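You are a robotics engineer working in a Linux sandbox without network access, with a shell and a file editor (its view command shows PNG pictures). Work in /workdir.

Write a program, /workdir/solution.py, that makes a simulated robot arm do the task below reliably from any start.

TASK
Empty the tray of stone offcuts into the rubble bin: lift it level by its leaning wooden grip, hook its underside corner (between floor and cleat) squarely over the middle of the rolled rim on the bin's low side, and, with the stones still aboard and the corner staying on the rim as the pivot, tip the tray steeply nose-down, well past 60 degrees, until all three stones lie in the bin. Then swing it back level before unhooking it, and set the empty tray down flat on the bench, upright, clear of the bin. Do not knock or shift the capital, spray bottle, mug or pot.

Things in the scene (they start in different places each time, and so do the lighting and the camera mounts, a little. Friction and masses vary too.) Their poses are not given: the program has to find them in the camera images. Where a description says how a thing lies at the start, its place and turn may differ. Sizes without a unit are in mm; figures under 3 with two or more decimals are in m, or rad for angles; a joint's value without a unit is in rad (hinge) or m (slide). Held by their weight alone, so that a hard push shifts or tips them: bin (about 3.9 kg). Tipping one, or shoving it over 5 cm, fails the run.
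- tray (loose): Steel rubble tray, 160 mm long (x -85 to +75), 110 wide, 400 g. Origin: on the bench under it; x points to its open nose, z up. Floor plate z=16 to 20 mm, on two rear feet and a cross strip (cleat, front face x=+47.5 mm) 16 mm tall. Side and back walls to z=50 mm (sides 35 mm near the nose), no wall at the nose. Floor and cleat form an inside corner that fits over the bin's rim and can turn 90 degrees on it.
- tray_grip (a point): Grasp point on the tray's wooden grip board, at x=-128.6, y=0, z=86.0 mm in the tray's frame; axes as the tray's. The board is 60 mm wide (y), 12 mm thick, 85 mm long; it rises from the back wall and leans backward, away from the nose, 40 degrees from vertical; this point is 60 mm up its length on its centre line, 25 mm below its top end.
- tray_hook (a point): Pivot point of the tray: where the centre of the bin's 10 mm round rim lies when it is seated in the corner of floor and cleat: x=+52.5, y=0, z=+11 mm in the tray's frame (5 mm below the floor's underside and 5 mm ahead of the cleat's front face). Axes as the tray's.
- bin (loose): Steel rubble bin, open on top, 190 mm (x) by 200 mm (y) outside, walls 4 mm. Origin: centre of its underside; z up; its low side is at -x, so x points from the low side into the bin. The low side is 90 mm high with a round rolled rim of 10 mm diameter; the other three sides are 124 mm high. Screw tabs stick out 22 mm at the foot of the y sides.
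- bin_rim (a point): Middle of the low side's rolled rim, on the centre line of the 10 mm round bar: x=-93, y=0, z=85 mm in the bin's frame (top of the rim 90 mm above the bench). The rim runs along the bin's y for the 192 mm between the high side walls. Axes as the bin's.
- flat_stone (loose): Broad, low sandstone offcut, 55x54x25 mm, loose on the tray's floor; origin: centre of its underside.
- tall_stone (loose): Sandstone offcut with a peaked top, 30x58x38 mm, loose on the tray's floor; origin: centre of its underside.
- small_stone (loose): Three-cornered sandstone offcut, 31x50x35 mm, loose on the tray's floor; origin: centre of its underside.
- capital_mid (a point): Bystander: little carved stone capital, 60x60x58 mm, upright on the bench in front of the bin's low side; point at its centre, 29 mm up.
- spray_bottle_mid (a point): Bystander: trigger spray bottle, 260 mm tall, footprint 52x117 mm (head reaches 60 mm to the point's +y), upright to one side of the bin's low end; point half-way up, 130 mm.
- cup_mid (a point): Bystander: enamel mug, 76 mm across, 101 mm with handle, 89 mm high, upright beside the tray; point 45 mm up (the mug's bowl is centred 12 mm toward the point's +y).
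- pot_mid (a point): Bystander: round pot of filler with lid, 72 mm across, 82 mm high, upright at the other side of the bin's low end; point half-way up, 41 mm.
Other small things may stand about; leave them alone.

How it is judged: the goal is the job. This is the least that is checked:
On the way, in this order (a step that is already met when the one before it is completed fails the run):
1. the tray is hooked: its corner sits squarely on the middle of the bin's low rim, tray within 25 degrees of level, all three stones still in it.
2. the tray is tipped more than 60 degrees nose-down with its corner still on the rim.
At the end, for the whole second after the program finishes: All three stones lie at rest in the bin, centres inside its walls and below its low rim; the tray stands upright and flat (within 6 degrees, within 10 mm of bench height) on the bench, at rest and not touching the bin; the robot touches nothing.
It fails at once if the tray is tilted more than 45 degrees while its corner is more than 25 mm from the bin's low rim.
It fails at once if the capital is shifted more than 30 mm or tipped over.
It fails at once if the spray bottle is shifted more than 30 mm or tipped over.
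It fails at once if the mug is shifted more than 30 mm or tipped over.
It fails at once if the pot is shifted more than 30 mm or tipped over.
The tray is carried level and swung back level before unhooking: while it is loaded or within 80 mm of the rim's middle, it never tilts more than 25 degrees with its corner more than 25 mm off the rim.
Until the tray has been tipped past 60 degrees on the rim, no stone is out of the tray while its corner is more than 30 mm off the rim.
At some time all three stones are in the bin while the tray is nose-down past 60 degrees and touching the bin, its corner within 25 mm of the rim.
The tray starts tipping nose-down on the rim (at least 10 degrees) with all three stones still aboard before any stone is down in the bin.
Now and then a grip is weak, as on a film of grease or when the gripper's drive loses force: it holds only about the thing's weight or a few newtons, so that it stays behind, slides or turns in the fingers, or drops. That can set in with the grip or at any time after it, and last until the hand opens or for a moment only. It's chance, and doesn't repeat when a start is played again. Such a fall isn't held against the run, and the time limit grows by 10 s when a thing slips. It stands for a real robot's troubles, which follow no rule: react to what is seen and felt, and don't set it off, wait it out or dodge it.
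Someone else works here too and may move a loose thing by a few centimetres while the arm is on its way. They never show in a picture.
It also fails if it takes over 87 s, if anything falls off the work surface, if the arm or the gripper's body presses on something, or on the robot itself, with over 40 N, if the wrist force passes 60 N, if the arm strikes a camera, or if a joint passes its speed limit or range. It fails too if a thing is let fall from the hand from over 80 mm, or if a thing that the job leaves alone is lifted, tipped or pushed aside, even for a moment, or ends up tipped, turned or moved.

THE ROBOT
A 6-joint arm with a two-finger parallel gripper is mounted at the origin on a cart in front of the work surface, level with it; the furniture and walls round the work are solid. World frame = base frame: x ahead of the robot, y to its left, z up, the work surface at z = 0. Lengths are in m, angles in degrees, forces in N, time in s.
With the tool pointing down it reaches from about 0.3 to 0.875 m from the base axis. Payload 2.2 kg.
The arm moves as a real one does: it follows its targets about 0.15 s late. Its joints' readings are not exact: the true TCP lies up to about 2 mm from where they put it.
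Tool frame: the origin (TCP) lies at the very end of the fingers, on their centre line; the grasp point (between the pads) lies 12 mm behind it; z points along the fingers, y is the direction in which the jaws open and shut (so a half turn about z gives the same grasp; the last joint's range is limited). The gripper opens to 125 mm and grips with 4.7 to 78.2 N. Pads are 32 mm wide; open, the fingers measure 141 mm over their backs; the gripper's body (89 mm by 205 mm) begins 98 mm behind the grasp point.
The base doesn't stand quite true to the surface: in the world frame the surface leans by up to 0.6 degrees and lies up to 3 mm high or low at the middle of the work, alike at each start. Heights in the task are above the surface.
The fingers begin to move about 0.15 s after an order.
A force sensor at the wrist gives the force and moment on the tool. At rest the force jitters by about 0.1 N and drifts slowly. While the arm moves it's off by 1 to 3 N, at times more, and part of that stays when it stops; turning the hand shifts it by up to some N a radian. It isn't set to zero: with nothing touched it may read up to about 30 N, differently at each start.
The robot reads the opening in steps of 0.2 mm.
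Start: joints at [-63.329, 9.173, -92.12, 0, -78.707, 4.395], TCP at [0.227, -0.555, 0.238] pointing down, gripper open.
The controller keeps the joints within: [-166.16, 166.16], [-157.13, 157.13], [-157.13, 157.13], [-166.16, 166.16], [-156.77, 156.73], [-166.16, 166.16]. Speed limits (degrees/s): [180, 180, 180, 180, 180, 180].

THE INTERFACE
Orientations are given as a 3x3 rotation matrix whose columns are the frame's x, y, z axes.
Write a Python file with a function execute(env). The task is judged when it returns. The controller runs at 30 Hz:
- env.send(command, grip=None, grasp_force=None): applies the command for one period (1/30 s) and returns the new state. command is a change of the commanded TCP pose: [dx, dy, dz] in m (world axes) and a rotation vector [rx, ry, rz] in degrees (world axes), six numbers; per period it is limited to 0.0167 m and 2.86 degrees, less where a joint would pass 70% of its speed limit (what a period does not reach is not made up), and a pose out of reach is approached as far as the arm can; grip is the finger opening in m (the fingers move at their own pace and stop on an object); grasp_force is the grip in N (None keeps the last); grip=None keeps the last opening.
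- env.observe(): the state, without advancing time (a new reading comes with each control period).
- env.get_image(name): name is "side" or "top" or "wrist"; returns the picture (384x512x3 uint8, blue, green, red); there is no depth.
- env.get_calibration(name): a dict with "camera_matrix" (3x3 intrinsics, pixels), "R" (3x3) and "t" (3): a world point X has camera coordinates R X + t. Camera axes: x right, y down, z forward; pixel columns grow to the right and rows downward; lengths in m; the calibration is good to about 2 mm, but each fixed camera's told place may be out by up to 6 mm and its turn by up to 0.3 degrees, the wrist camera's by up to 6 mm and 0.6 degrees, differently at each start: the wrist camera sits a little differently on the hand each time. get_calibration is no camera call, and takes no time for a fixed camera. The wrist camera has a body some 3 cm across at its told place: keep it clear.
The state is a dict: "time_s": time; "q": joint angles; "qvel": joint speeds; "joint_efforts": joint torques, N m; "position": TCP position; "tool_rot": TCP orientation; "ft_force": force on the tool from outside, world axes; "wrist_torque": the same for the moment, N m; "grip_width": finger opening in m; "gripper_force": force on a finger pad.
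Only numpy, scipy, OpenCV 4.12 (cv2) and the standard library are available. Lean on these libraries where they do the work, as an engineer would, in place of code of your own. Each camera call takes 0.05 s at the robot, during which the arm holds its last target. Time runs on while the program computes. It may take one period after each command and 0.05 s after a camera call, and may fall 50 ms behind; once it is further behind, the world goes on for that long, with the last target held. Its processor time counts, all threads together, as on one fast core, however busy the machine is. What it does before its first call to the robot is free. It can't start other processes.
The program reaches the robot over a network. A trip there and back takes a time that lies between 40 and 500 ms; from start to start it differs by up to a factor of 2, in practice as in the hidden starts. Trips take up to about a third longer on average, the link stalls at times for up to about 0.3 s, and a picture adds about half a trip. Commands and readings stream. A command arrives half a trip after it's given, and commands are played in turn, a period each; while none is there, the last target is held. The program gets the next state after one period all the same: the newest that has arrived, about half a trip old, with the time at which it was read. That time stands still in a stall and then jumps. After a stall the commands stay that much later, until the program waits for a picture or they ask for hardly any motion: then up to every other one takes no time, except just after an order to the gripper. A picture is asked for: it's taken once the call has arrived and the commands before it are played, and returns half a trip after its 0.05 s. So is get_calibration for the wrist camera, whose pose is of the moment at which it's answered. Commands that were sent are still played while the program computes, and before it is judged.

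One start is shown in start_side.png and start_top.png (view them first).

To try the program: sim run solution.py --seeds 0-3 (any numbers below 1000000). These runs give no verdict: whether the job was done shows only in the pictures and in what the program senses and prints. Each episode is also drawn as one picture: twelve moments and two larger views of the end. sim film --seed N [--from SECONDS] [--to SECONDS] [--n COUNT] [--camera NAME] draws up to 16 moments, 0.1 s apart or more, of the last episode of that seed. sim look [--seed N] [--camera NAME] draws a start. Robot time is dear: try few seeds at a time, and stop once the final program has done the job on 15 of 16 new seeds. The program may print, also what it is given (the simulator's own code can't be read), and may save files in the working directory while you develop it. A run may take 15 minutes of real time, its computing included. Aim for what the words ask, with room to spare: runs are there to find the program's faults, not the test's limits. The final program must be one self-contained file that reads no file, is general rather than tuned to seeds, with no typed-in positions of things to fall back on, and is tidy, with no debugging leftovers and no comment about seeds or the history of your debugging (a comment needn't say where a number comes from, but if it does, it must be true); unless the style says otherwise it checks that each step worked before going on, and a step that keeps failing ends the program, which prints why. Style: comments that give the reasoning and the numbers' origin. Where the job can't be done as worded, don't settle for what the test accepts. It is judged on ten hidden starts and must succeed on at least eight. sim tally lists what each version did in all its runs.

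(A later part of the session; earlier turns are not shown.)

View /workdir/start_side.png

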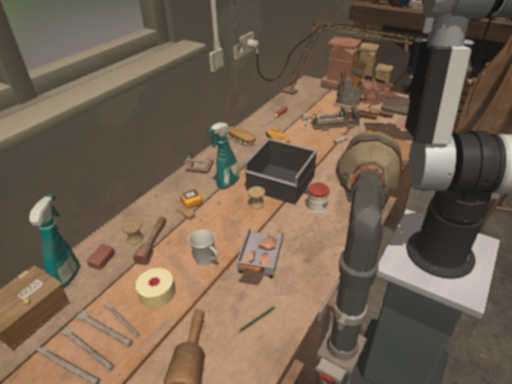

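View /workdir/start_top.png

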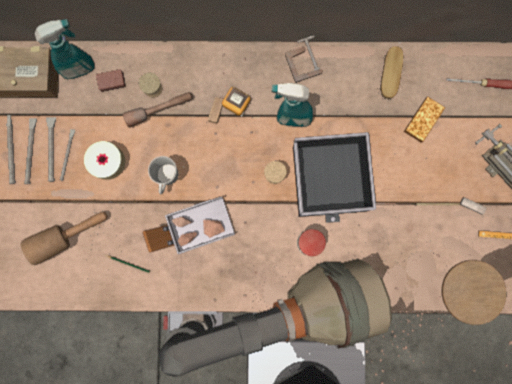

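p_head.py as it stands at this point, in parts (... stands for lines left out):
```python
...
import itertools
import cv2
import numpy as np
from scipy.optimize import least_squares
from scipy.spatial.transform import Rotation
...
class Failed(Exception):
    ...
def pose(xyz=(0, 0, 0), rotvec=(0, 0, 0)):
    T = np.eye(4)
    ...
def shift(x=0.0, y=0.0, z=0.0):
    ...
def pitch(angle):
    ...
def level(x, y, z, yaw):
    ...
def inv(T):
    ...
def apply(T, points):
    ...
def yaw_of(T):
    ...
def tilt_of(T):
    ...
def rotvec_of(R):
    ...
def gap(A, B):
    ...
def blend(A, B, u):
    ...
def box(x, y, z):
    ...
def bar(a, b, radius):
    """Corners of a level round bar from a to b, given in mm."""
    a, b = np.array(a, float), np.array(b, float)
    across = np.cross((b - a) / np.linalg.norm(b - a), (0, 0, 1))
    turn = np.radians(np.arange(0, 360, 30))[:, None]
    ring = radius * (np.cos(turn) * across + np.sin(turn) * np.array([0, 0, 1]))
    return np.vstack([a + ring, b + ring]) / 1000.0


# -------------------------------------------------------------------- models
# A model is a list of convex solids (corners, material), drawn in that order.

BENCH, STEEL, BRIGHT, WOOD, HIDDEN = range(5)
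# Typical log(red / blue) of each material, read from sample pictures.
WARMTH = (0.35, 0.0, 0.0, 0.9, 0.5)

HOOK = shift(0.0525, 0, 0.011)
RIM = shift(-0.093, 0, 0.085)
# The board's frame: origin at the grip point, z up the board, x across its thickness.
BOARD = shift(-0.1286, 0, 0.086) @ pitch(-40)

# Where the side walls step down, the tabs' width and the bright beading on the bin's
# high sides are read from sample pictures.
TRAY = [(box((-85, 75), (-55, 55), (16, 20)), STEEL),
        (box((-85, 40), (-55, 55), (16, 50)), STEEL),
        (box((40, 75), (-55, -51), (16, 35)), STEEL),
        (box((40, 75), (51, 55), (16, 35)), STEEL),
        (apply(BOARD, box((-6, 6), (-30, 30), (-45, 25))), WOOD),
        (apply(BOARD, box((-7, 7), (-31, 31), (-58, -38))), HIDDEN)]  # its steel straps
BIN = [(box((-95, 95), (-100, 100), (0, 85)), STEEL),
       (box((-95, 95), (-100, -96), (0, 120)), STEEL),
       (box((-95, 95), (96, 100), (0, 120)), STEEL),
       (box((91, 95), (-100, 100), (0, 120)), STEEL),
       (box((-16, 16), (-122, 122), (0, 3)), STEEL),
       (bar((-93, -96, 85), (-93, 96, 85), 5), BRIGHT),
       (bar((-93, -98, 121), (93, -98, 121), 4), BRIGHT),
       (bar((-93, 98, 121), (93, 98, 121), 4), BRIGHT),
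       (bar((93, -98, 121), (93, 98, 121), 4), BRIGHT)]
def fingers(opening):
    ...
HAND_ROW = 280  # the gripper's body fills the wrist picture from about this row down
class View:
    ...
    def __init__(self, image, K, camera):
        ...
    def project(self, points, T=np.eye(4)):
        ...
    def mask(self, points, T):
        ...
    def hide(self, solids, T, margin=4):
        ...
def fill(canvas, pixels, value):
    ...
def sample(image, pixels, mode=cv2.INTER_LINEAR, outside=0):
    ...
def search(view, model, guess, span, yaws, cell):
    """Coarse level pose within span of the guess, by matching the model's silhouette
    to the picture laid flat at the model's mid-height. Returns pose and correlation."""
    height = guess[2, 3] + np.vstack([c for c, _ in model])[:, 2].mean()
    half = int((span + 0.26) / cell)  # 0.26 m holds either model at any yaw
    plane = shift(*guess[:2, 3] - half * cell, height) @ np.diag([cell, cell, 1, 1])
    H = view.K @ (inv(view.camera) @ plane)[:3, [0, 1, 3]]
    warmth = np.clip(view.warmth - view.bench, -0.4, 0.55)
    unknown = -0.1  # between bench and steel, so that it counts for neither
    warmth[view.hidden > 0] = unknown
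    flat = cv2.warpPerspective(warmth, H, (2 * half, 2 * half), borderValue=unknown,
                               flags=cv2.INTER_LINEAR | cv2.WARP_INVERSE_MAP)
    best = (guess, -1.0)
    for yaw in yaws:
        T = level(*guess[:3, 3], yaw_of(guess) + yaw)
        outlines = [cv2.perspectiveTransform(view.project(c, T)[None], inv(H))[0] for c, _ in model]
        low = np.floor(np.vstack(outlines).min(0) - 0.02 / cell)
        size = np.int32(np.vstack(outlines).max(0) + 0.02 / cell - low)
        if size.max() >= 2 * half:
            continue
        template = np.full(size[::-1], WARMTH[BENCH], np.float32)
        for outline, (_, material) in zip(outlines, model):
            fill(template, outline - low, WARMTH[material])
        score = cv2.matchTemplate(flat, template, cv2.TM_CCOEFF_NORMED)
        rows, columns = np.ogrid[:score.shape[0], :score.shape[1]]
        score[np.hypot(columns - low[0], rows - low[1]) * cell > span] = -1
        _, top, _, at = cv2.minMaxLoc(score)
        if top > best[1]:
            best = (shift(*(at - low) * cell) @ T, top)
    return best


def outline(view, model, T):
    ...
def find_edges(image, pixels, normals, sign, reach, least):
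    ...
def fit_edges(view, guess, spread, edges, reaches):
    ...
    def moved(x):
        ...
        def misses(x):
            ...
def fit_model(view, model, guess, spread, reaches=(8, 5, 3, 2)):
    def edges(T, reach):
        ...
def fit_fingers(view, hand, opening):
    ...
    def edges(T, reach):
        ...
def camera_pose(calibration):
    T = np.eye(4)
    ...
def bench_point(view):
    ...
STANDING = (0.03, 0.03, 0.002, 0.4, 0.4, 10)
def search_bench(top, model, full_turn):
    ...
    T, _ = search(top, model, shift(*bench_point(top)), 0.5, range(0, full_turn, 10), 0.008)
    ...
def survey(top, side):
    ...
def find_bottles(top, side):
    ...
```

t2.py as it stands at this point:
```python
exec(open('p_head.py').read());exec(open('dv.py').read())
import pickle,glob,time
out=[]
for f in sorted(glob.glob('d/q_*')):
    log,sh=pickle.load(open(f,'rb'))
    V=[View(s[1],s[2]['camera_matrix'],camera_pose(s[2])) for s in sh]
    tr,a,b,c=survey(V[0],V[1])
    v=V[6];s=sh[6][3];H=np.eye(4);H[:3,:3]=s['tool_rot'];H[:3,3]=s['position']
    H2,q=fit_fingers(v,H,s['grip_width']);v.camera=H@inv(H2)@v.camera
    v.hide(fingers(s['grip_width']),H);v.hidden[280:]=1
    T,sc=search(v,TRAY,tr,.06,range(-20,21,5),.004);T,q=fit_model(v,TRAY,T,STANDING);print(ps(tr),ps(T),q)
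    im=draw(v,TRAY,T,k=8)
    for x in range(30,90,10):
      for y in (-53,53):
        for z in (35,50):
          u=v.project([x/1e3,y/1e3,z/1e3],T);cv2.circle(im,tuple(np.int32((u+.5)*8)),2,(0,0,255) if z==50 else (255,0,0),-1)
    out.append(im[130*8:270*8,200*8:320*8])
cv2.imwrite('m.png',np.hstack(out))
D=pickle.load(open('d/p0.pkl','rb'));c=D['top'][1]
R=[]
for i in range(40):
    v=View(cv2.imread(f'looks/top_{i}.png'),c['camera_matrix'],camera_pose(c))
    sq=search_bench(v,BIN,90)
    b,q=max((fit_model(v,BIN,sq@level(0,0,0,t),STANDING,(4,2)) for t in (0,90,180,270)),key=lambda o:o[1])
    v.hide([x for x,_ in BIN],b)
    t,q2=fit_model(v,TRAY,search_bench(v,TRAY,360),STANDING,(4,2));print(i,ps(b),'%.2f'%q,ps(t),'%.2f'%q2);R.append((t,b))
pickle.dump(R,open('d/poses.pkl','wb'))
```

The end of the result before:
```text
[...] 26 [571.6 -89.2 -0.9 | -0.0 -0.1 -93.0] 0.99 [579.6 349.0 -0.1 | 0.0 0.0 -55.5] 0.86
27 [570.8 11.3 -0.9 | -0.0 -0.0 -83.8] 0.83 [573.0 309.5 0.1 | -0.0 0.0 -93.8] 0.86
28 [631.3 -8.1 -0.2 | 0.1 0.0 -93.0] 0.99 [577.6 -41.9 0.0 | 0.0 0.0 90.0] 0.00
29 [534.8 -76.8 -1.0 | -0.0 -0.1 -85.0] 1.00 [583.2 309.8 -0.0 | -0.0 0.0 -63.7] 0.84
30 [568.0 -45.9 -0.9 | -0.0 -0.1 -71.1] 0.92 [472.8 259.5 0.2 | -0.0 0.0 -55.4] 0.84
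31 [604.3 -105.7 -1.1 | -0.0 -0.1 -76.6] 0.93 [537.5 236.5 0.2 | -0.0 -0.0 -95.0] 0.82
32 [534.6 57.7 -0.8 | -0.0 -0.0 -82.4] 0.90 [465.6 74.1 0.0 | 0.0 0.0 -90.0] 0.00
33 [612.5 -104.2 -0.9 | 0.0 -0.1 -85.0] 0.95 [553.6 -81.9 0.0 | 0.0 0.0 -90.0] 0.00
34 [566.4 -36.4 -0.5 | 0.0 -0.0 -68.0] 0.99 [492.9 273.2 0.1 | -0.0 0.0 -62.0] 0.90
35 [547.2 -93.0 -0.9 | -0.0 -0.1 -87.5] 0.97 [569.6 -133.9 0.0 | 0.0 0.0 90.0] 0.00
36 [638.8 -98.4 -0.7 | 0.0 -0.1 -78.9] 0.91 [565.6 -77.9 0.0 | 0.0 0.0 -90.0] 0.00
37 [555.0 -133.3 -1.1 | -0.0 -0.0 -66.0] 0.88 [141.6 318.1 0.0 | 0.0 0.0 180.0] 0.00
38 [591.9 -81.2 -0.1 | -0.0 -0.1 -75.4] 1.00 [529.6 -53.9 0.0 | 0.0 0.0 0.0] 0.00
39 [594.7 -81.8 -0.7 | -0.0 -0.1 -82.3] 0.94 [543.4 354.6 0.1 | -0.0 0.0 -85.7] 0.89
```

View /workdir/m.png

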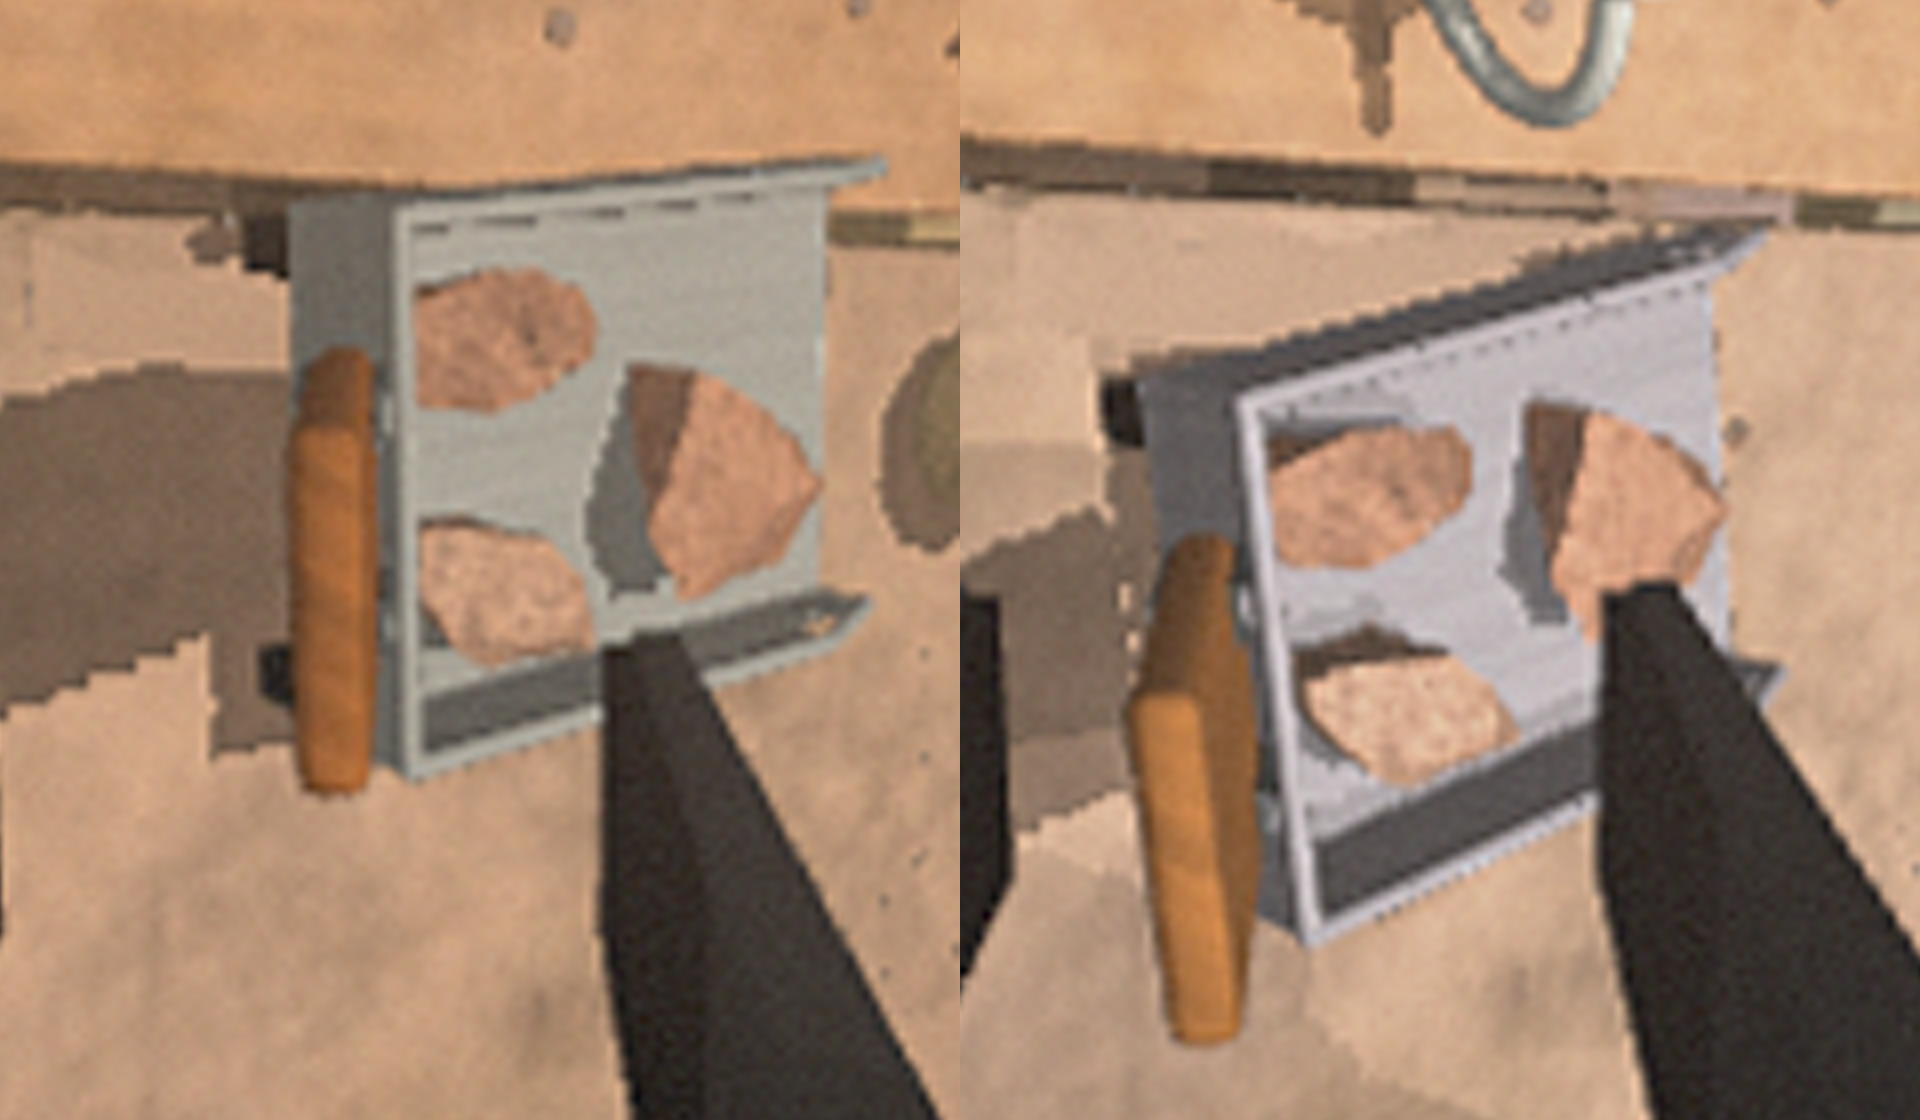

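```bash
cd /workdir; python3 - <<'E'
s=open('p_head.py').read()
s=s.replace("""    best = (guess, -1.0)
""","""    # A faint chequer keeps blank areas from matching by a division of zero by zero.
    flat += np.float32(0.1 * (np.indices(flat.shape).sum(0) % 2))
    best = (guess, -1.0)
""")
s=s.replace("""        (box((-85, 40), (-55, 55), (16, 50)), STEEL),
        (box((40, 75), (-55, -51), (16, 35)), STEEL),
        (box((40, 75), (51, 55), (16, 35)), STEEL),
""","""        (box((-85, -81), (-55, 55), (16, 50)), STEEL),
        *((np.vstack([box((-85, 75), y, (16, 35)), box((-85, 45), y, (50,))]), STEEL)
          for y in ((-55, -51), (51, 55))),
""")
open('p_head.py','w').write(s)
E
python3 t2.py
```

View /workdir/m.png

```text
[483.2 254.8 0.2 | 0.0 0.0 -84.1] [488.6 246.1 -0.3 | -0.0 0.2 -84.5] 0.9736842105263158
[454.4 274.1 0.2 | 0.0 0.0 -78.8] [459.3 270.0 -0.1 | -0.0 0.2 -77.4] 0.8928571428571429
0 [608.1 -10.9 -0.3 | 0.1 -0.0 -95.4] 0.98 [565.6 50.1 0.0 | 0.0 0.0 -10.0] 0.00
1 [598.4 -21.4 -0.2 | 0.0 -0.1 -56.6] 0.98 [514.6 270.9 0.1 | -0.0 0.0 -82.6] 0.85
2 [664.9 -173.9 -1.0 | 0.0 -0.0 -82.1] 0.88 [561.3 290.5 0.0 | -0.0 0.0 -87.5] 0.90
3 [540.9 -220.2 -1.0 | 0.0 -0.0 -71.6] 0.89 [568.8 233.4 0.0 | -0.0 0.0 -89.3] 0.88
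4 [588.1 -64.7 -0.0 | 0.0 -0.0 -90.7] 1.00 [445.2 292.0 0.1 | 0.0 0.0 -76.3] 0.96
5 [554.5 27.9 -0.1 | 0.0 0.1 96.6] 0.86 [459.2 329.8 0.0 | -0.0 0.0 -101.4] 0.91
6 [575.0 -85.0 -0.9 | -0.0 -0.1 -94.3] 0.96 [508.8 385.6 0.0 | -0.0 0.0 -71.9] 0.82
7 [637.2 -35.9 0.0 | 0.1 0.0 -85.6] 0.98 [492.5 267.2 0.1 | -0.0 0.0 -73.3] 0.80
8 [674.0 -44.3 -0.9 | -0.0 -0.1 -62.5] 0.85 [542.7 264.2 0.0 | -0.0 0.0 -84.0] 0.94
9 [601.0 -108.9 -1.0 | -0.0 -0.0 -65.2] 0.87 [542.2 289.6 0.1 | -0.0 0.0 -62.9] 0.86
10 [615.8 -76.9 -1.1 | 0.0 -0.1 -87.8] 0.82 [561.6 -21.9 0.0 | 0.0 0.0 0.0] 0.00
11 [533.4 -81.2 -0.1 | -0.0 -0.1 -94.9] 0.99 [845.6 -17.9 0.0 | 0.0 0.0 0.0] 0.00
12 [558.6 -22.0 -1.0 | -0.0 -0.0 -90.1] 0.88 [507.9 253.5 0.1 | 0.0 0.0 -98.2] 0.93
13 [730.8 -6.6 0.2 | 0.2 0.0 -84.1] 1.00 [493.0 298.2 0.1 | -0.0 0.0 -100.1] 0.85
14 [589.5 -91.2 -0.1 | -0.0 -0.1 -59.5] 0.99 [511.0 270.2 0.1 | -0.0 0.0 -69.5] 0.82
15 [570.8 38.6 0.4 | 0.0 0.0 -93.3] 1.00 [425.7 256.4 0.2 | -0.0 0.0 -84.4] 0.95
16 [590.1 -86.0 -1.1 | -0.0 -0.1 -81.4] 0.79 [550.2 269.9 0.0 | -0.0 0.0 -49.5] 0.82
17 [635.7 -211.7 0.2 | 0.1 -0.1 -79.9] 0.98 [563.8 -192.7 -0.0 | 0.0 0.0 -0.9] 0.46
18 [631.8 -177.4 -1.0 | 0.1 -0.0 -92.0] 0.75 [571.7 -115.0 0.0 | 0.0 -0.0 -9.1] 0.23
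19 [622.0 -115.8 -1.0 | 0.1 -0.1 -92.2] 0.77 [483.0 289.3 0.1 | -0.0 0.0 -76.0] 0.90
20 [570.8 -64.3 -0.9 | -0.0 -0.1 -73.8] 0.93 [446.7 254.2 0.2 | 0.0 0.0 -64.4] 0.84
21 [570.6 -51.1 -0.1 | 0.0 0.2 86.4] 0.95 [496.8 341.8 0.1 | -0.0 0.0 -85.8] 0.94
22 [540.1 -52.8 -1.0 | -0.0 -0.0 -94.8] 0.90 [436.1 222.7 0.2 | -0.0 0.0 -90.7] 0.92
23 [591.0 -38.4 -0.5 | -0.0 -0.0 -92.6] 0.96 [502.3 268.1 0.2 | 0.0 0.0 -100.9] 0.90
24 [636.4 -141.8 -0.2 | 0.1 -0.1 -87.6] 0.94 [592.6 289.3 0.0 | -0.0 0.0 -53.6] 0.90
25 [560.6 -108.0 -1.1 | -0.0 -0.1 -82.5] 0.90 [487.4 187.7 0.2 | 0.0 0.0 -92.0] 0.85
26 [571.6 -89.2 -0.9 | -0.0 -0.1 -93.0] 0.99 [579.5 349.1 -0.1 | 0.0 0.0 -55.6] 0.86
27 [570.8 11.3 -0.9 | -0.0 -0.0 -83.8] 0.83 [572.8 309.5 0.1 | -0.0 0.0 -94.0] 0.86
28 [631.3 -8.1 -0.2 | 0.1 0.0 -93.0] 0.99 [474.8 269.9 0.1 | -0.0 0.0 -59.5] 0.74
29 [534.8 -76.8 -1.0 | -0.0 -0.1 -85.0] 1.00 [583.2 309.7 -0.0 | -0.0 0.0 -63.8] 0.87
30 [568.0 -45.9 -0.9 | -0.0 -0.1 -71.1] 0.92 [472.7 259.5 0.2 | -0.0 0.0 -55.4] 0.82
31 [604.3 -105.7 -1.1 | -0.0 -0.1 -76.6] 0.93 [537.4 236.5 0.2 | -0.0 -0.0 -95.0] 0.81
32 [534.6 57.7 -0.8 | -0.0 -0.0 -82.4] 0.90 [500.9 397.6 0.1 | -0.0 0.0 -73.2] 0.85
33 [612.5 -104.2 -0.9 | 0.0 -0.1 -85.0] 0.95 [559.3 -60.3 0.0 | 0.0 -0.0 0.9] 0.50
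34 [566.4 -36.4 -0.5 | 0.0 -0.0 -68.0] 0.99 [492.8 273.2 0.1 | -0.0 0.0 -62.1] 0.86
35 [547.2 -93.0 -0.9 | -0.0 -0.1 -87.5] 0.97 [525.2 277.8 0.1 | -0.0 0.0 -74.4] 0.85
36 [638.8 -98.4 -0.7 | 0.0 -0.1 -78.9] 0.91 [519.3 254.3 0.1 | -0.0 0.0 -63.5] 0.84
37 [555.0 -133.3 -1.1 | -0.0 -0.0 -66.0] 0.88 [511.4 124.5 0.2 | 0.0 0.0 -61.4] 0.90
38 [591.9 -81.2 -0.1 | -0.0 -0.1 -75.4] 1.00 [529.6 -53.9 0.0 | 0.0 0.0 0.0] 0.00
39 [594.7 -81.8 -0.7 | -0.0 -0.1 -82.3] 0.94 [543.3 354.7 0.1 | -0.0 0.0 -85.8] 0.84
```

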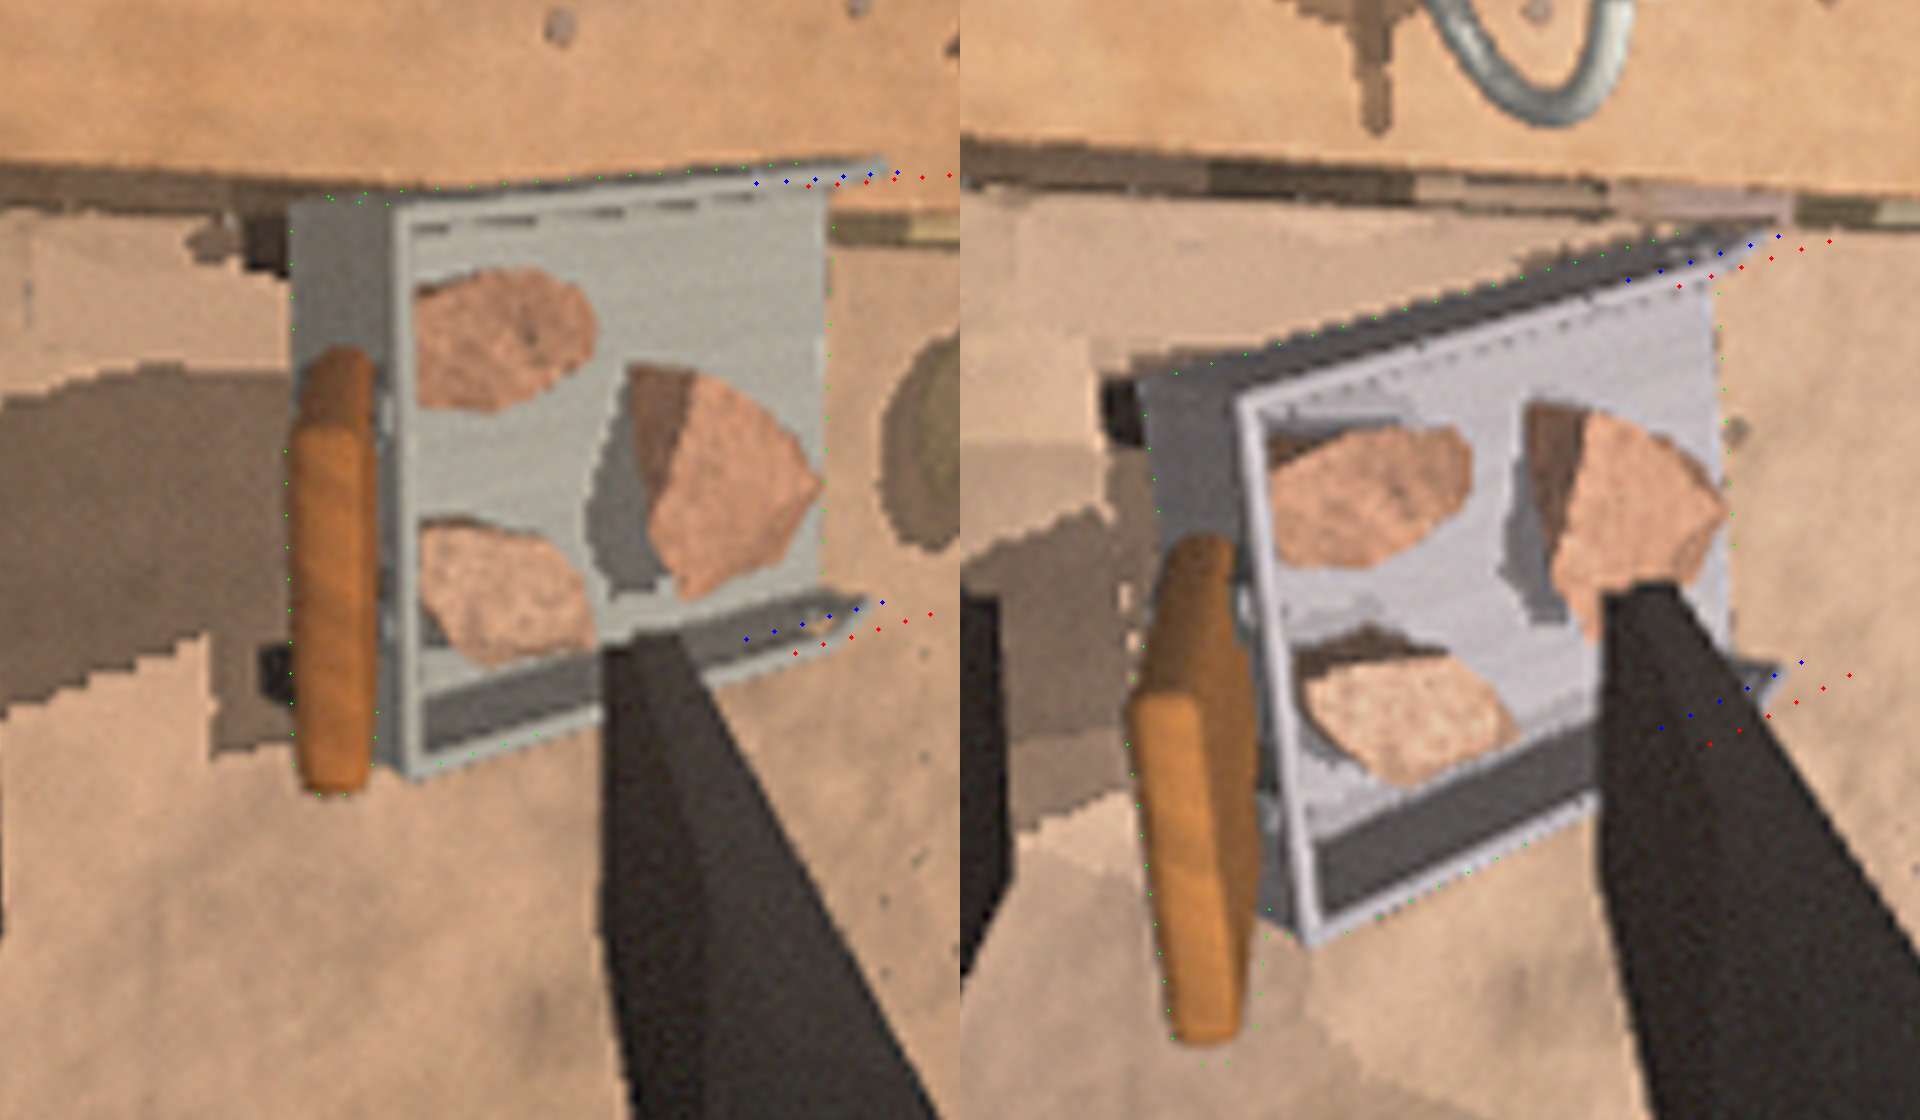

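```bash
cd /workdir; python3 - <<'E'
s=open('p_head.py').read()
s=s.replace("0.9, 0.5)","0.9, 0.2)")
s=s.replace("""        (apply(BOARD, box((-6, 6)""","""        (box((-70, 45), (-36, 36), (20, 35)), HIDDEN),  # where stones may lie
        (apply(BOARD, box((-6, 6)""")
s=s.replace("""    unknown = -0.1  # between bench and steel, so that it counts for neither
    warmth[view.hidden > 0] = unknown
""","""    warmth[view.hidden > 0] = 0
""").replace(" borderValue=unknown,","")
open('p_head.py','w').write(s)
E
sed -i "s/;R.append((t,b))/;R.append((t,b));print('     ',search(v,TRAY,shift(*bench_point(v)),.5,range(0,360,10),.008)[1])/" t2.py; python3 t2.py | paste - - 
```

```text
[483.1 254.5 0.1 | 0.0 0.0 -84.1] [488.6 246.0 -0.3 | -0.0 0.2 -84.5] 0.9733333333333334	[454.3 273.8 0.1 | 0.0 0.0 -78.8] [459.3 269.9 -0.1 | -0.0 0.2 -77.4] 0.891566265060241
0 [608.1 -10.9 -0.3 | 0.1 -0.0 -95.4] 0.98 [486.7 337.1 0.1 | -0.0 0.0 -75.6] 0.78	      0.7049980163574219
1 [598.4 -21.4 -0.2 | 0.0 -0.1 -56.6] 0.98 [514.7 270.9 0.1 | -0.0 0.0 -82.7] 0.83	      0.7387415766716003
2 [664.9 -173.9 -1.0 | 0.0 -0.0 -82.1] 0.88 [561.3 290.5 -0.0 | -0.0 0.0 -87.3] 0.89	      0.7412278056144714
3 [540.9 -220.2 -1.0 | 0.0 -0.0 -71.6] 0.89 [568.9 233.3 -0.0 | 0.0 0.0 -89.2] 0.95	      0.7179328203201294
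4 [588.1 -64.7 -0.0 | 0.0 -0.0 -90.7] 1.00 [444.6 291.8 0.1 | 0.0 0.0 -77.0] 0.91	      0.7111386060714722
5 [554.5 27.9 -0.1 | 0.0 0.1 96.6] 0.86 [459.1 329.2 -0.0 | -0.0 0.0 -101.4] 0.93	      0.7103344798088074
6 [575.0 -85.0 -0.9 | -0.0 -0.1 -94.3] 0.96 [508.9 385.4 0.0 | -0.0 0.0 -71.8] 0.83	      0.707867443561554
7 [637.2 -35.9 0.0 | 0.1 0.0 -85.6] 0.98 [492.6 267.1 0.1 | -0.0 0.0 -73.2] 0.82	      0.729370653629303
8 [674.0 -44.3 -0.9 | -0.0 -0.1 -62.5] 0.85 [542.7 264.1 0.0 | -0.0 0.0 -84.0] 0.95	      0.716001033782959
9 [601.0 -108.9 -1.0 | -0.0 -0.0 -65.2] 0.87 [542.8 288.7 0.0 | -0.0 0.0 -62.9] 0.77	      0.7002196907997131
10 [615.8 -76.9 -1.1 | 0.0 -0.1 -87.8] 0.82 [523.0 255.5 -0.0 | 0.0 0.0 -63.8] 0.94	      0.666883647441864
11 [533.4 -81.2 -0.1 | -0.0 -0.1 -94.9] 0.99 [465.2 302.4 0.2 | 0.0 0.0 -96.2] 0.75	      0.7318074107170105
12 [558.6 -22.0 -1.0 | -0.0 -0.0 -90.1] 0.88 [507.7 253.1 0.0 | 0.0 0.0 -98.3] 0.93	      0.7233325839042664
13 [730.8 -6.6 0.2 | 0.2 0.0 -84.1] 1.00 [493.3 298.1 0.1 | 0.0 0.0 -100.1] 0.91	      0.7361321449279785
14 [589.5 -91.2 -0.1 | -0.0 -0.1 -59.5] 0.99 [511.3 270.1 0.1 | -0.0 0.0 -69.6] 0.80	      0.7399413585662842
15 [570.8 38.6 0.4 | 0.0 0.0 -93.3] 1.00 [425.7 256.3 0.2 | -0.0 0.0 -84.4] 0.94	      0.7189366221427917
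16 [590.1 -86.0 -1.1 | -0.0 -0.1 -81.4] 0.79 [550.3 269.8 0.0 | -0.0 0.0 -49.5] 0.86	      0.6759738922119141
17 [635.7 -211.7 0.2 | 0.1 -0.1 -79.9] 0.98 [515.8 302.7 0.1 | -0.0 0.0 -70.6] 0.81	      0.7078924179077148
18 [631.8 -177.4 -1.0 | 0.1 -0.0 -92.0] 0.75 [464.8 166.6 0.1 | 0.0 0.0 -93.8] 0.94	      0.6949833035469055
19 [622.0 -115.8 -1.0 | 0.1 -0.1 -92.2] 0.77 [483.2 288.6 0.0 | -0.0 0.0 -76.2] 0.89	      0.6854784488677979
20 [570.8 -64.3 -0.9 | -0.0 -0.1 -73.8] 0.93 [446.8 253.7 0.1 | 0.0 0.0 -64.5] 0.81	      0.7172958254814148
21 [570.6 -51.1 -0.1 | 0.0 0.2 86.4] 0.95 [496.8 341.6 0.0 | 0.0 0.0 -85.8] 0.94	      0.6817699670791626
22 [540.1 -52.8 -1.0 | -0.0 -0.0 -94.8] 0.90 [436.1 222.1 0.1 | -0.0 0.0 -90.7] 0.90	      0.7006905674934387
23 [591.0 -38.4 -0.5 | -0.0 -0.0 -92.6] 0.96 [502.3 267.7 0.1 | 0.0 0.0 -101.0] 0.89	      0.7279476523399353
24 [636.4 -141.8 -0.2 | 0.1 -0.1 -87.6] 0.94 [592.6 289.3 0.0 | -0.0 0.0 -53.6] 0.90	      0.6962552666664124
25 [560.6 -108.0 -1.1 | -0.0 -0.1 -82.5] 0.90 [487.2 186.8 0.1 | 0.0 0.0 -92.0] 0.80	      0.6910895109176636
26 [571.6 -89.2 -0.9 | -0.0 -0.1 -93.0] 0.99 [579.7 348.8 -0.1 | 0.0 0.0 -55.7] 0.86	      0.7024052143096924
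27 [570.8 11.3 -0.9 | -0.0 -0.0 -83.8] 0.83 [572.8 308.8 0.0 | -0.0 0.0 -94.0] 0.86	      0.7290776371955872
28 [631.3 -8.1 -0.2 | 0.1 0.0 -93.0] 0.99 [475.1 270.0 0.1 | -0.0 0.0 -59.5] 0.74	      0.7070814371109009
29 [534.8 -76.8 -1.0 | -0.0 -0.1 -85.0] 1.00 [583.3 309.4 -0.1 | -0.0 0.0 -63.7] 0.87	      0.6918295621871948
30 [568.0 -45.9 -0.9 | -0.0 -0.1 -71.1] 0.92 [472.8 259.3 0.1 | -0.0 0.0 -55.5] 0.81	      0.695127010345459
31 [604.3 -105.7 -1.1 | -0.0 -0.1 -76.6] 0.93 [537.6 235.8 0.1 | -0.0 0.0 -95.1] 0.82	      0.7039653658866882
32 [534.6 57.7 -0.8 | -0.0 -0.0 -82.4] 0.90 [501.0 397.5 0.0 | -0.0 0.0 -73.2] 0.86	      0.7179632782936096
33 [612.5 -104.2 -0.9 | 0.0 -0.1 -85.0] 0.95 [502.7 240.8 0.1 | -0.0 0.0 -78.0] 0.98	      0.6997954845428467
34 [566.4 -36.4 -0.5 | 0.0 -0.0 -68.0] 0.99 [492.8 273.0 0.1 | -0.0 0.0 -62.0] 0.86	      0.6967726349830627
35 [547.2 -93.0 -0.9 | -0.0 -0.1 -87.5] 0.97 [525.3 277.7 0.1 | -0.0 0.0 -74.4] 0.85	      0.6937993764877319
36 [638.8 -98.4 -0.7 | 0.0 -0.1 -78.9] 0.91 [519.6 254.1 0.1 | -0.0 0.0 -63.7] 0.80	      0.6874926686286926
37 [555.0 -133.3 -1.1 | -0.0 -0.0 -66.0] 0.88 [511.4 124.3 0.1 | 0.0 0.0 -61.0] 0.93	      0.6575896143913269
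38 [591.9 -81.2 -0.1 | -0.0 -0.1 -75.4] 1.00 [442.6 329.5 0.2 | -0.0 -0.0 -98.9] 0.98	      0.7187885642051697
39 [594.7 -81.8 -0.7 | -0.0 -0.1 -82.3] 0.94 [543.3 354.2 0.1 | -0.0 0.0 -85.9] 0.88	      0.7062356472015381
```

```bash
cd /workdir; cat > t3.py <<'E'
exec(open('p_head.py').read())
import pickle,kin
P=[0.3396,0,0.4041,0,0.5444,0.3934,0.0159,-0.0618]
def ik(T):
    def r(q):
        p,R,_=kin.fk(q,P);return np.r_[(p-T[:3,3])*1000,rotvec_of(R.T@T[:3,:3])*5]
    f=least_squares(r,[40,30,-80,-20,-100,40]);return f.x,np.abs(f.fun).max()
G0=np.eye(4);G0[:3,:3]=[[0,1,0],[1,0,0],[0,0,-1]]
G=BOARD@shift(z=-.022)@G0
for t,b in pickle.load(open('d/poses.pkl','rb')):
    if yaw_of(b)>0:b=b@level(0,0,0,180)
    o=[]
    for T in (t@G@shift(z=-.075),t@G,shift(z=.105)@t@G,b@RIM@inv(HOOK)@G,b@RIM@pitch(78)@inv(HOOK)@G):
        q,e=ik(T);W=apply(T,[0,0,-.3934]);o.append('%s %.2f e%.0f'%(np.int32(q),np.linalg.norm(W-[0,0,.34]),e))
    print(*o)
E
python3 t3.py
```

```text
[  65   50  -59  -24 -101   52] 0.84 e0 [ 63  48 -69 -25 -93  54] 0.80 e0 [  63   43  -66  -25 -101   50] 0.81 e0 [ 40  48 -61 -27 -99  48] 0.83 e0 [-13  13 -89  37 -84 -14] 0.66 e0
[  58   49  -61  -24 -100   53] 0.83 e0 [ 56  47 -71 -24 -93  55] 0.79 e0 [  56   41  -68  -25 -100   51] 0.80 e0 [  55    7 -118  -38  -74   40] 0.53 e0 [ -10   26  -74   27 -105  -42] 0.75 e0
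[  55   61  -42  -24 -107   51] 0.89 e0 [ 53  57 -55 -24 -99  53] 0.85 e0 [  53   52  -52  -25 -106   49] 0.86 e0 [ 32  29 -92 -36 -80  37] 0.69 e0 [ -23   35  -62   32 -102  -30] 0.80 e0
[  51   55  -52  -24 -103   51] 0.86 e0 [ 49  52 -63 -25 -95  53] 0.82 e0 [  49   47  -60  -25 -103   49] 0.83 e0 [  39    0 -126  -38  -73   39] 0.47 e0 [ -29   26  -75   25 -107  -46] 0.74 e0
[ 66  42 -72 -22 -98  56] 0.78 e0 [ 64  41 -80 -23 -90  57] 0.74 e0 [ 64  35 -78 -24 -98  54] 0.76 e0 [ 39  37 -79 -29 -91  47] 0.75 e0 [-18  15 -87  35 -90 -22] 0.67 e0
[  56   67  -31  -15 -117   65] 0.92 e0 [  55   60  -49  -15 -107   66] 0.87 e0 [  55   55  -46  -16 -114   64] 0.88 e0 [ 50  35 -82 -27 -92  50] 0.74 e0 [-10  10 -93  35 -89 -21] 0.63 e0
[  66   56  -50  -25 -103   49] 0.87 e0 [ 64  54 -60 -26 -95  51] 0.83 e0 [  64   48  -58  -27 -102   47] 0.84 e0 [ 37  37 -78 -28 -92  48] 0.75 e0 [-21  13 -89  36 -89 -21] 0.66 e0
[ 63  40 -76 -26 -94  52] 0.77 e0 [ 61  40 -83 -27 -87  53] 0.73 e0 [ 61  33 -81 -27 -95  49] 0.74 e0 [ 41  39 -76 -30 -90  43] 0.77 e0 [-14  22 -79  35 -92 -22] 0.72 e0
[  56   52  -57  -24 -101   52] 0.85 e0 [ 54  50 -67 -25 -94  53] 0.81 e0 [  54   44  -64  -25 -101   49] 0.82 e0 [  46   18 -106  -39  -74   36] 0.61 e0 [ -11   36  -60   29 -107  -36] 0.81 e0
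[ 64  38 -79 -30 -89  45] 0.75 e0 [ 61  38 -85 -32 -82  46] 0.72 e0 [ 61  32 -83 -31 -89  41] 0.73 e0 [  46    9 -117  -38  -74   39] 0.54 e0 [ -18   28  -72   27 -105  -41] 0.76 e0
[ 64  34 -85 -30 -87  47] 0.72 e0 [ 61  34 -91 -32 -80  48] 0.69 e0 [ 61  27 -89 -31 -88  43] 0.70 e0 [ 39  36 -81 -31 -89  44] 0.75 e0 [-18  20 -81  35 -92 -23] 0.71 e0
[  57   58  -45  -17 -111   62] 0.88 e0 [  55   54  -59  -17 -102   63] 0.84 e0 [  55   49  -56  -18 -109   61] 0.85 e0 [ 39  33 -84 -27 -92  51] 0.73 e0 [-22   8 -96  35 -89 -22] 0.62 e0
[  52   57  -47  -19 -109   59] 0.88 e0 [  50   54  -60  -19 -100   61] 0.83 e0 [  50   48  -57  -20 -108   58] 0.84 e0 [ 44  37 -79 -27 -93  50] 0.75 e0 [-15  10 -93  36 -88 -20] 0.63 e0
[  54   64  -35  -18 -115   61] 0.91 e0 [  52   59  -51  -17 -105   63] 0.86 e0 [  52   54  -48  -18 -112   60] 0.87 e0 [ 39  51 -57 -32 -94  37] 0.85 e0 [-10  34 -62  36 -94 -17] 0.80 e0
[ 63  39 -77 -27 -92  49] 0.76 e0 [ 61  39 -84 -29 -85  50] 0.72 e0 [ 61  32 -82 -29 -93  46] 0.74 e0 [  50    3 -123  -39  -73   38] 0.49 e0 [ -16   27  -73   26 -107  -45] 0.75 e0
[ 63  41 -73 -20 -99  60] 0.78 e0 [ 61  40 -82 -21 -91  61] 0.73 e0 [  61   33  -79  -21 -100   58] 0.75 e0 [  45   46  -63  -25 -100   51] 0.82 e0 [-10   8 -95  38 -83 -13] 0.62 e0
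[ 67  26 -98 -35 -79  41] 0.66 e0 [  63   28 -102  -38  -72   42] 0.63 e0 [ 63  20 -99 -36 -80  36] 0.65 e0 [ 42  26 -94 -32 -84  44] 0.67 e0 [-19  20 -81  33 -96 -29] 0.70 e0
[ 64  44 -70 -27 -95  49] 0.80 e0 [ 61  43 -77 -28 -88  50] 0.76 e0 [ 61  37 -75 -28 -95  46] 0.77 e0 [  31   21 -102  -38  -76   37] 0.63 e0 [ -26   34  -62   30 -105  -34] 0.80 e0
[ 52  40 -75 -20 -98  60] 0.77 e0 [ 50  39 -84 -21 -90  61] 0.72 e0 [ 50  32 -81 -22 -99  57] 0.74 e0 [ 30  35 -82 -33 -86  41] 0.74 e0 [-26  27 -72  34 -96 -25] 0.75 e0
[ 63  44 -69 -24 -97  53] 0.80 e0 [ 61  43 -78 -25 -90  55] 0.76 e0 [ 61  37 -75 -25 -98  51] 0.77 e0 [ 34  38 -77 -31 -90  44] 0.76 e0 [-22  21 -79  35 -92 -22] 0.72 e0
[ 70  30 -91 -27 -89  52] 0.69 e0 [ 67  30 -97 -29 -81  53] 0.65 e0 [ 67  23 -95 -28 -90  49] 0.67 e0 [  48   19 -104  -33  -81   44] 0.61 e0 [-17  19 -83  31 -98 -34] 0.70 e0
[  61   60  -42  -21 -109   55] 0.89 e0 [  59   56  -56  -22 -100   57] 0.85 e0 [  59   51  -53  -22 -108   54] 0.86 e0 [ 40  39 -76 -27 -94  49] 0.77 e0 [-18  11 -92  36 -87 -19] 0.64 e0
[  58   42  -72  -19 -100   61] 0.78 e0 [ 56  40 -81 -20 -92  62] 0.74 e0 [  56   34  -79  -20 -100   59] 0.75 e0 [ 41  36 -79 -26 -94  51] 0.75 e0 [-19   7 -96  36 -87 -20] 0.62 e0
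[  52   61  -41  -18 -112   61] 0.90 e0 [  50   56  -55  -18 -103   63] 0.85 e0 [  50   51  -52  -19 -110   60] 0.86 e0 [ 40  41 -72 -28 -94  48] 0.78 e0 [-16  13 -89  36 -87 -19] 0.66 e0
[ 63  33 -86 -35 -82  39] 0.72 e0 [ 60  35 -91 -37 -75  40] 0.70 e0 [ 60  28 -88 -36 -82  35] 0.71 e0 [ 33  33 -85 -33 -85  41] 0.73 e0 [-23  26 -73  34 -96 -26] 0.75 e0
[ 53  43 -71 -21 -99  58] 0.79 e0 [ 51  42 -79 -22 -91  59] 0.75 e0 [ 51  35 -77 -23 -99  55] 0.76 e0 [ 42  23 -99 -32 -83  46] 0.64 e0 [-22  17 -85  32 -96 -31] 0.69 e0
[ 66  41 -74 -33 -87  40] 0.78 e0 [ 62  42 -80 -34 -80  41] 0.75 e0 [ 62  36 -77 -34 -88  36] 0.76 e0 [ 38  35 -81 -28 -91  48] 0.74 e0 [-21  13 -89  35 -90 -22] 0.66 e0
[  52   77  -14  -24 -120   50] 0.95 e0 [  51   66  -39  -22 -107   54] 0.90 e0 [  51   62  -35  -23 -114   51] 0.91 e0 [ 48  35 -81 -28 -91  48] 0.74 e0 [-11  12 -90  35 -89 -22] 0.65 e0
[ 70  29 -91 -29 -86  49] 0.69 e0 [ 66  30 -97 -31 -79  50] 0.65 e0 [ 67  23 -95 -31 -88  45] 0.67 e0 [ 40  49 -60 -28 -98  46] 0.83 e0 [-13  17 -84  37 -86 -15] 0.69 e0
[ 62  44 -70 -31 -91  42] 0.80 e0 [ 59  44 -77 -32 -84  44] 0.77 e0 [ 59  38 -74 -32 -91  39] 0.78 e0 [ 44  25 -96 -29 -86  49] 0.66 e0 [-20  11 -92  33 -93 -28] 0.64 e0
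[ 71  25 -97 -30 -84  48] 0.65 e0 [  68   27 -103  -33  -76   49] 0.62 e0 [  68   19 -101  -32  -85   43] 0.64 e0 [  51   18 -106  -33  -81   45] 0.60 e0 [-15  19 -83  31 -99 -35] 0.70 e0
[  51   56  -49  -21 -107   56] 0.87 e0 [ 49  53 -61 -22 -98  57] 0.83 e0 [  49   47  -58  -22 -106   54] 0.84 e0 [  42   21 -101  -34  -80   42] 0.63 e0 [ -19   24  -76   31 -100  -33] 0.74 e0
[  66   59  -45  -25 -106   49] 0.89 e0 [ 64  56 -57 -25 -97  51] 0.85 e0 [  64   50  -54  -26 -104   48] 0.86 e0 [ 53  35 -81 -26 -93  51] 0.74 e0 [ -7   6 -97  36 -87 -20] 0.61 e0
[ 60  41 -74 -25 -95  53] 0.77 e0 [ 57  40 -82 -26 -88  54] 0.74 e0 [ 57  34 -79 -26 -96  50] 0.75 e0 [ 38  31 -88 -32 -85  43] 0.71 e0 [-20  22 -78  33 -95 -27] 0.72 e0
[ 68  33 -87 -29 -88  48] 0.71 e0 [ 64  33 -93 -31 -80  49] 0.68 e0 [ 64  26 -91 -30 -89  44] 0.69 e0 [  53   15 -109  -33  -80   44] 0.59 e0 [ -13   19  -83   30 -100  -36] 0.70 e0
[ 61  44 -69 -26 -96  50] 0.80 e0 [ 58  44 -77 -27 -88  51] 0.76 e0 [ 58  37 -74 -28 -96  47] 0.77 e0 [ 41  27 -93 -29 -87  48] 0.68 e0 [-22  13 -90  34 -93 -27] 0.66 e0
[ 64  33 -86 -30 -87  47] 0.72 e0 [ 61  34 -92 -32 -80  48] 0.68 e0 [ 61  27 -90 -31 -88  43] 0.70 e0 [ 39  28 -93 -34 -82  40] 0.68 e0 [-18  28 -71  32 -99 -29] 0.76 e0
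[  61   17 -109  -33  -79   46] 0.58 e0 [  56   19 -114  -36  -71   47] 0.56 e0 [  56   10 -111  -35  -80   40] 0.57 e0 [  48    3 -123  -37  -75   41] 0.49 e0 [ -21   23  -78   26 -105  -44] 0.73 e0
[  58   62  -39  -15 -114   65] 0.90 e0 [  57   57  -54  -15 -105   66] 0.85 e0 [  57   52  -51  -16 -112   64] 0.86 e0 [  45   21 -102  -34  -81   43] 0.63 e0 [-18  22 -79  31 -99 -33] 0.72 e0
[  58   70  -27  -24 -114   50] 0.93 e0 [  56   63  -44  -23 -104   53] 0.89 e0 [  56   58  -41  -24 -111   50] 0.90 e0 [ 42  28 -92 -32 -85  44] 0.69 e0 [-19  20 -81  33 -95 -28] 0.71 e0
```

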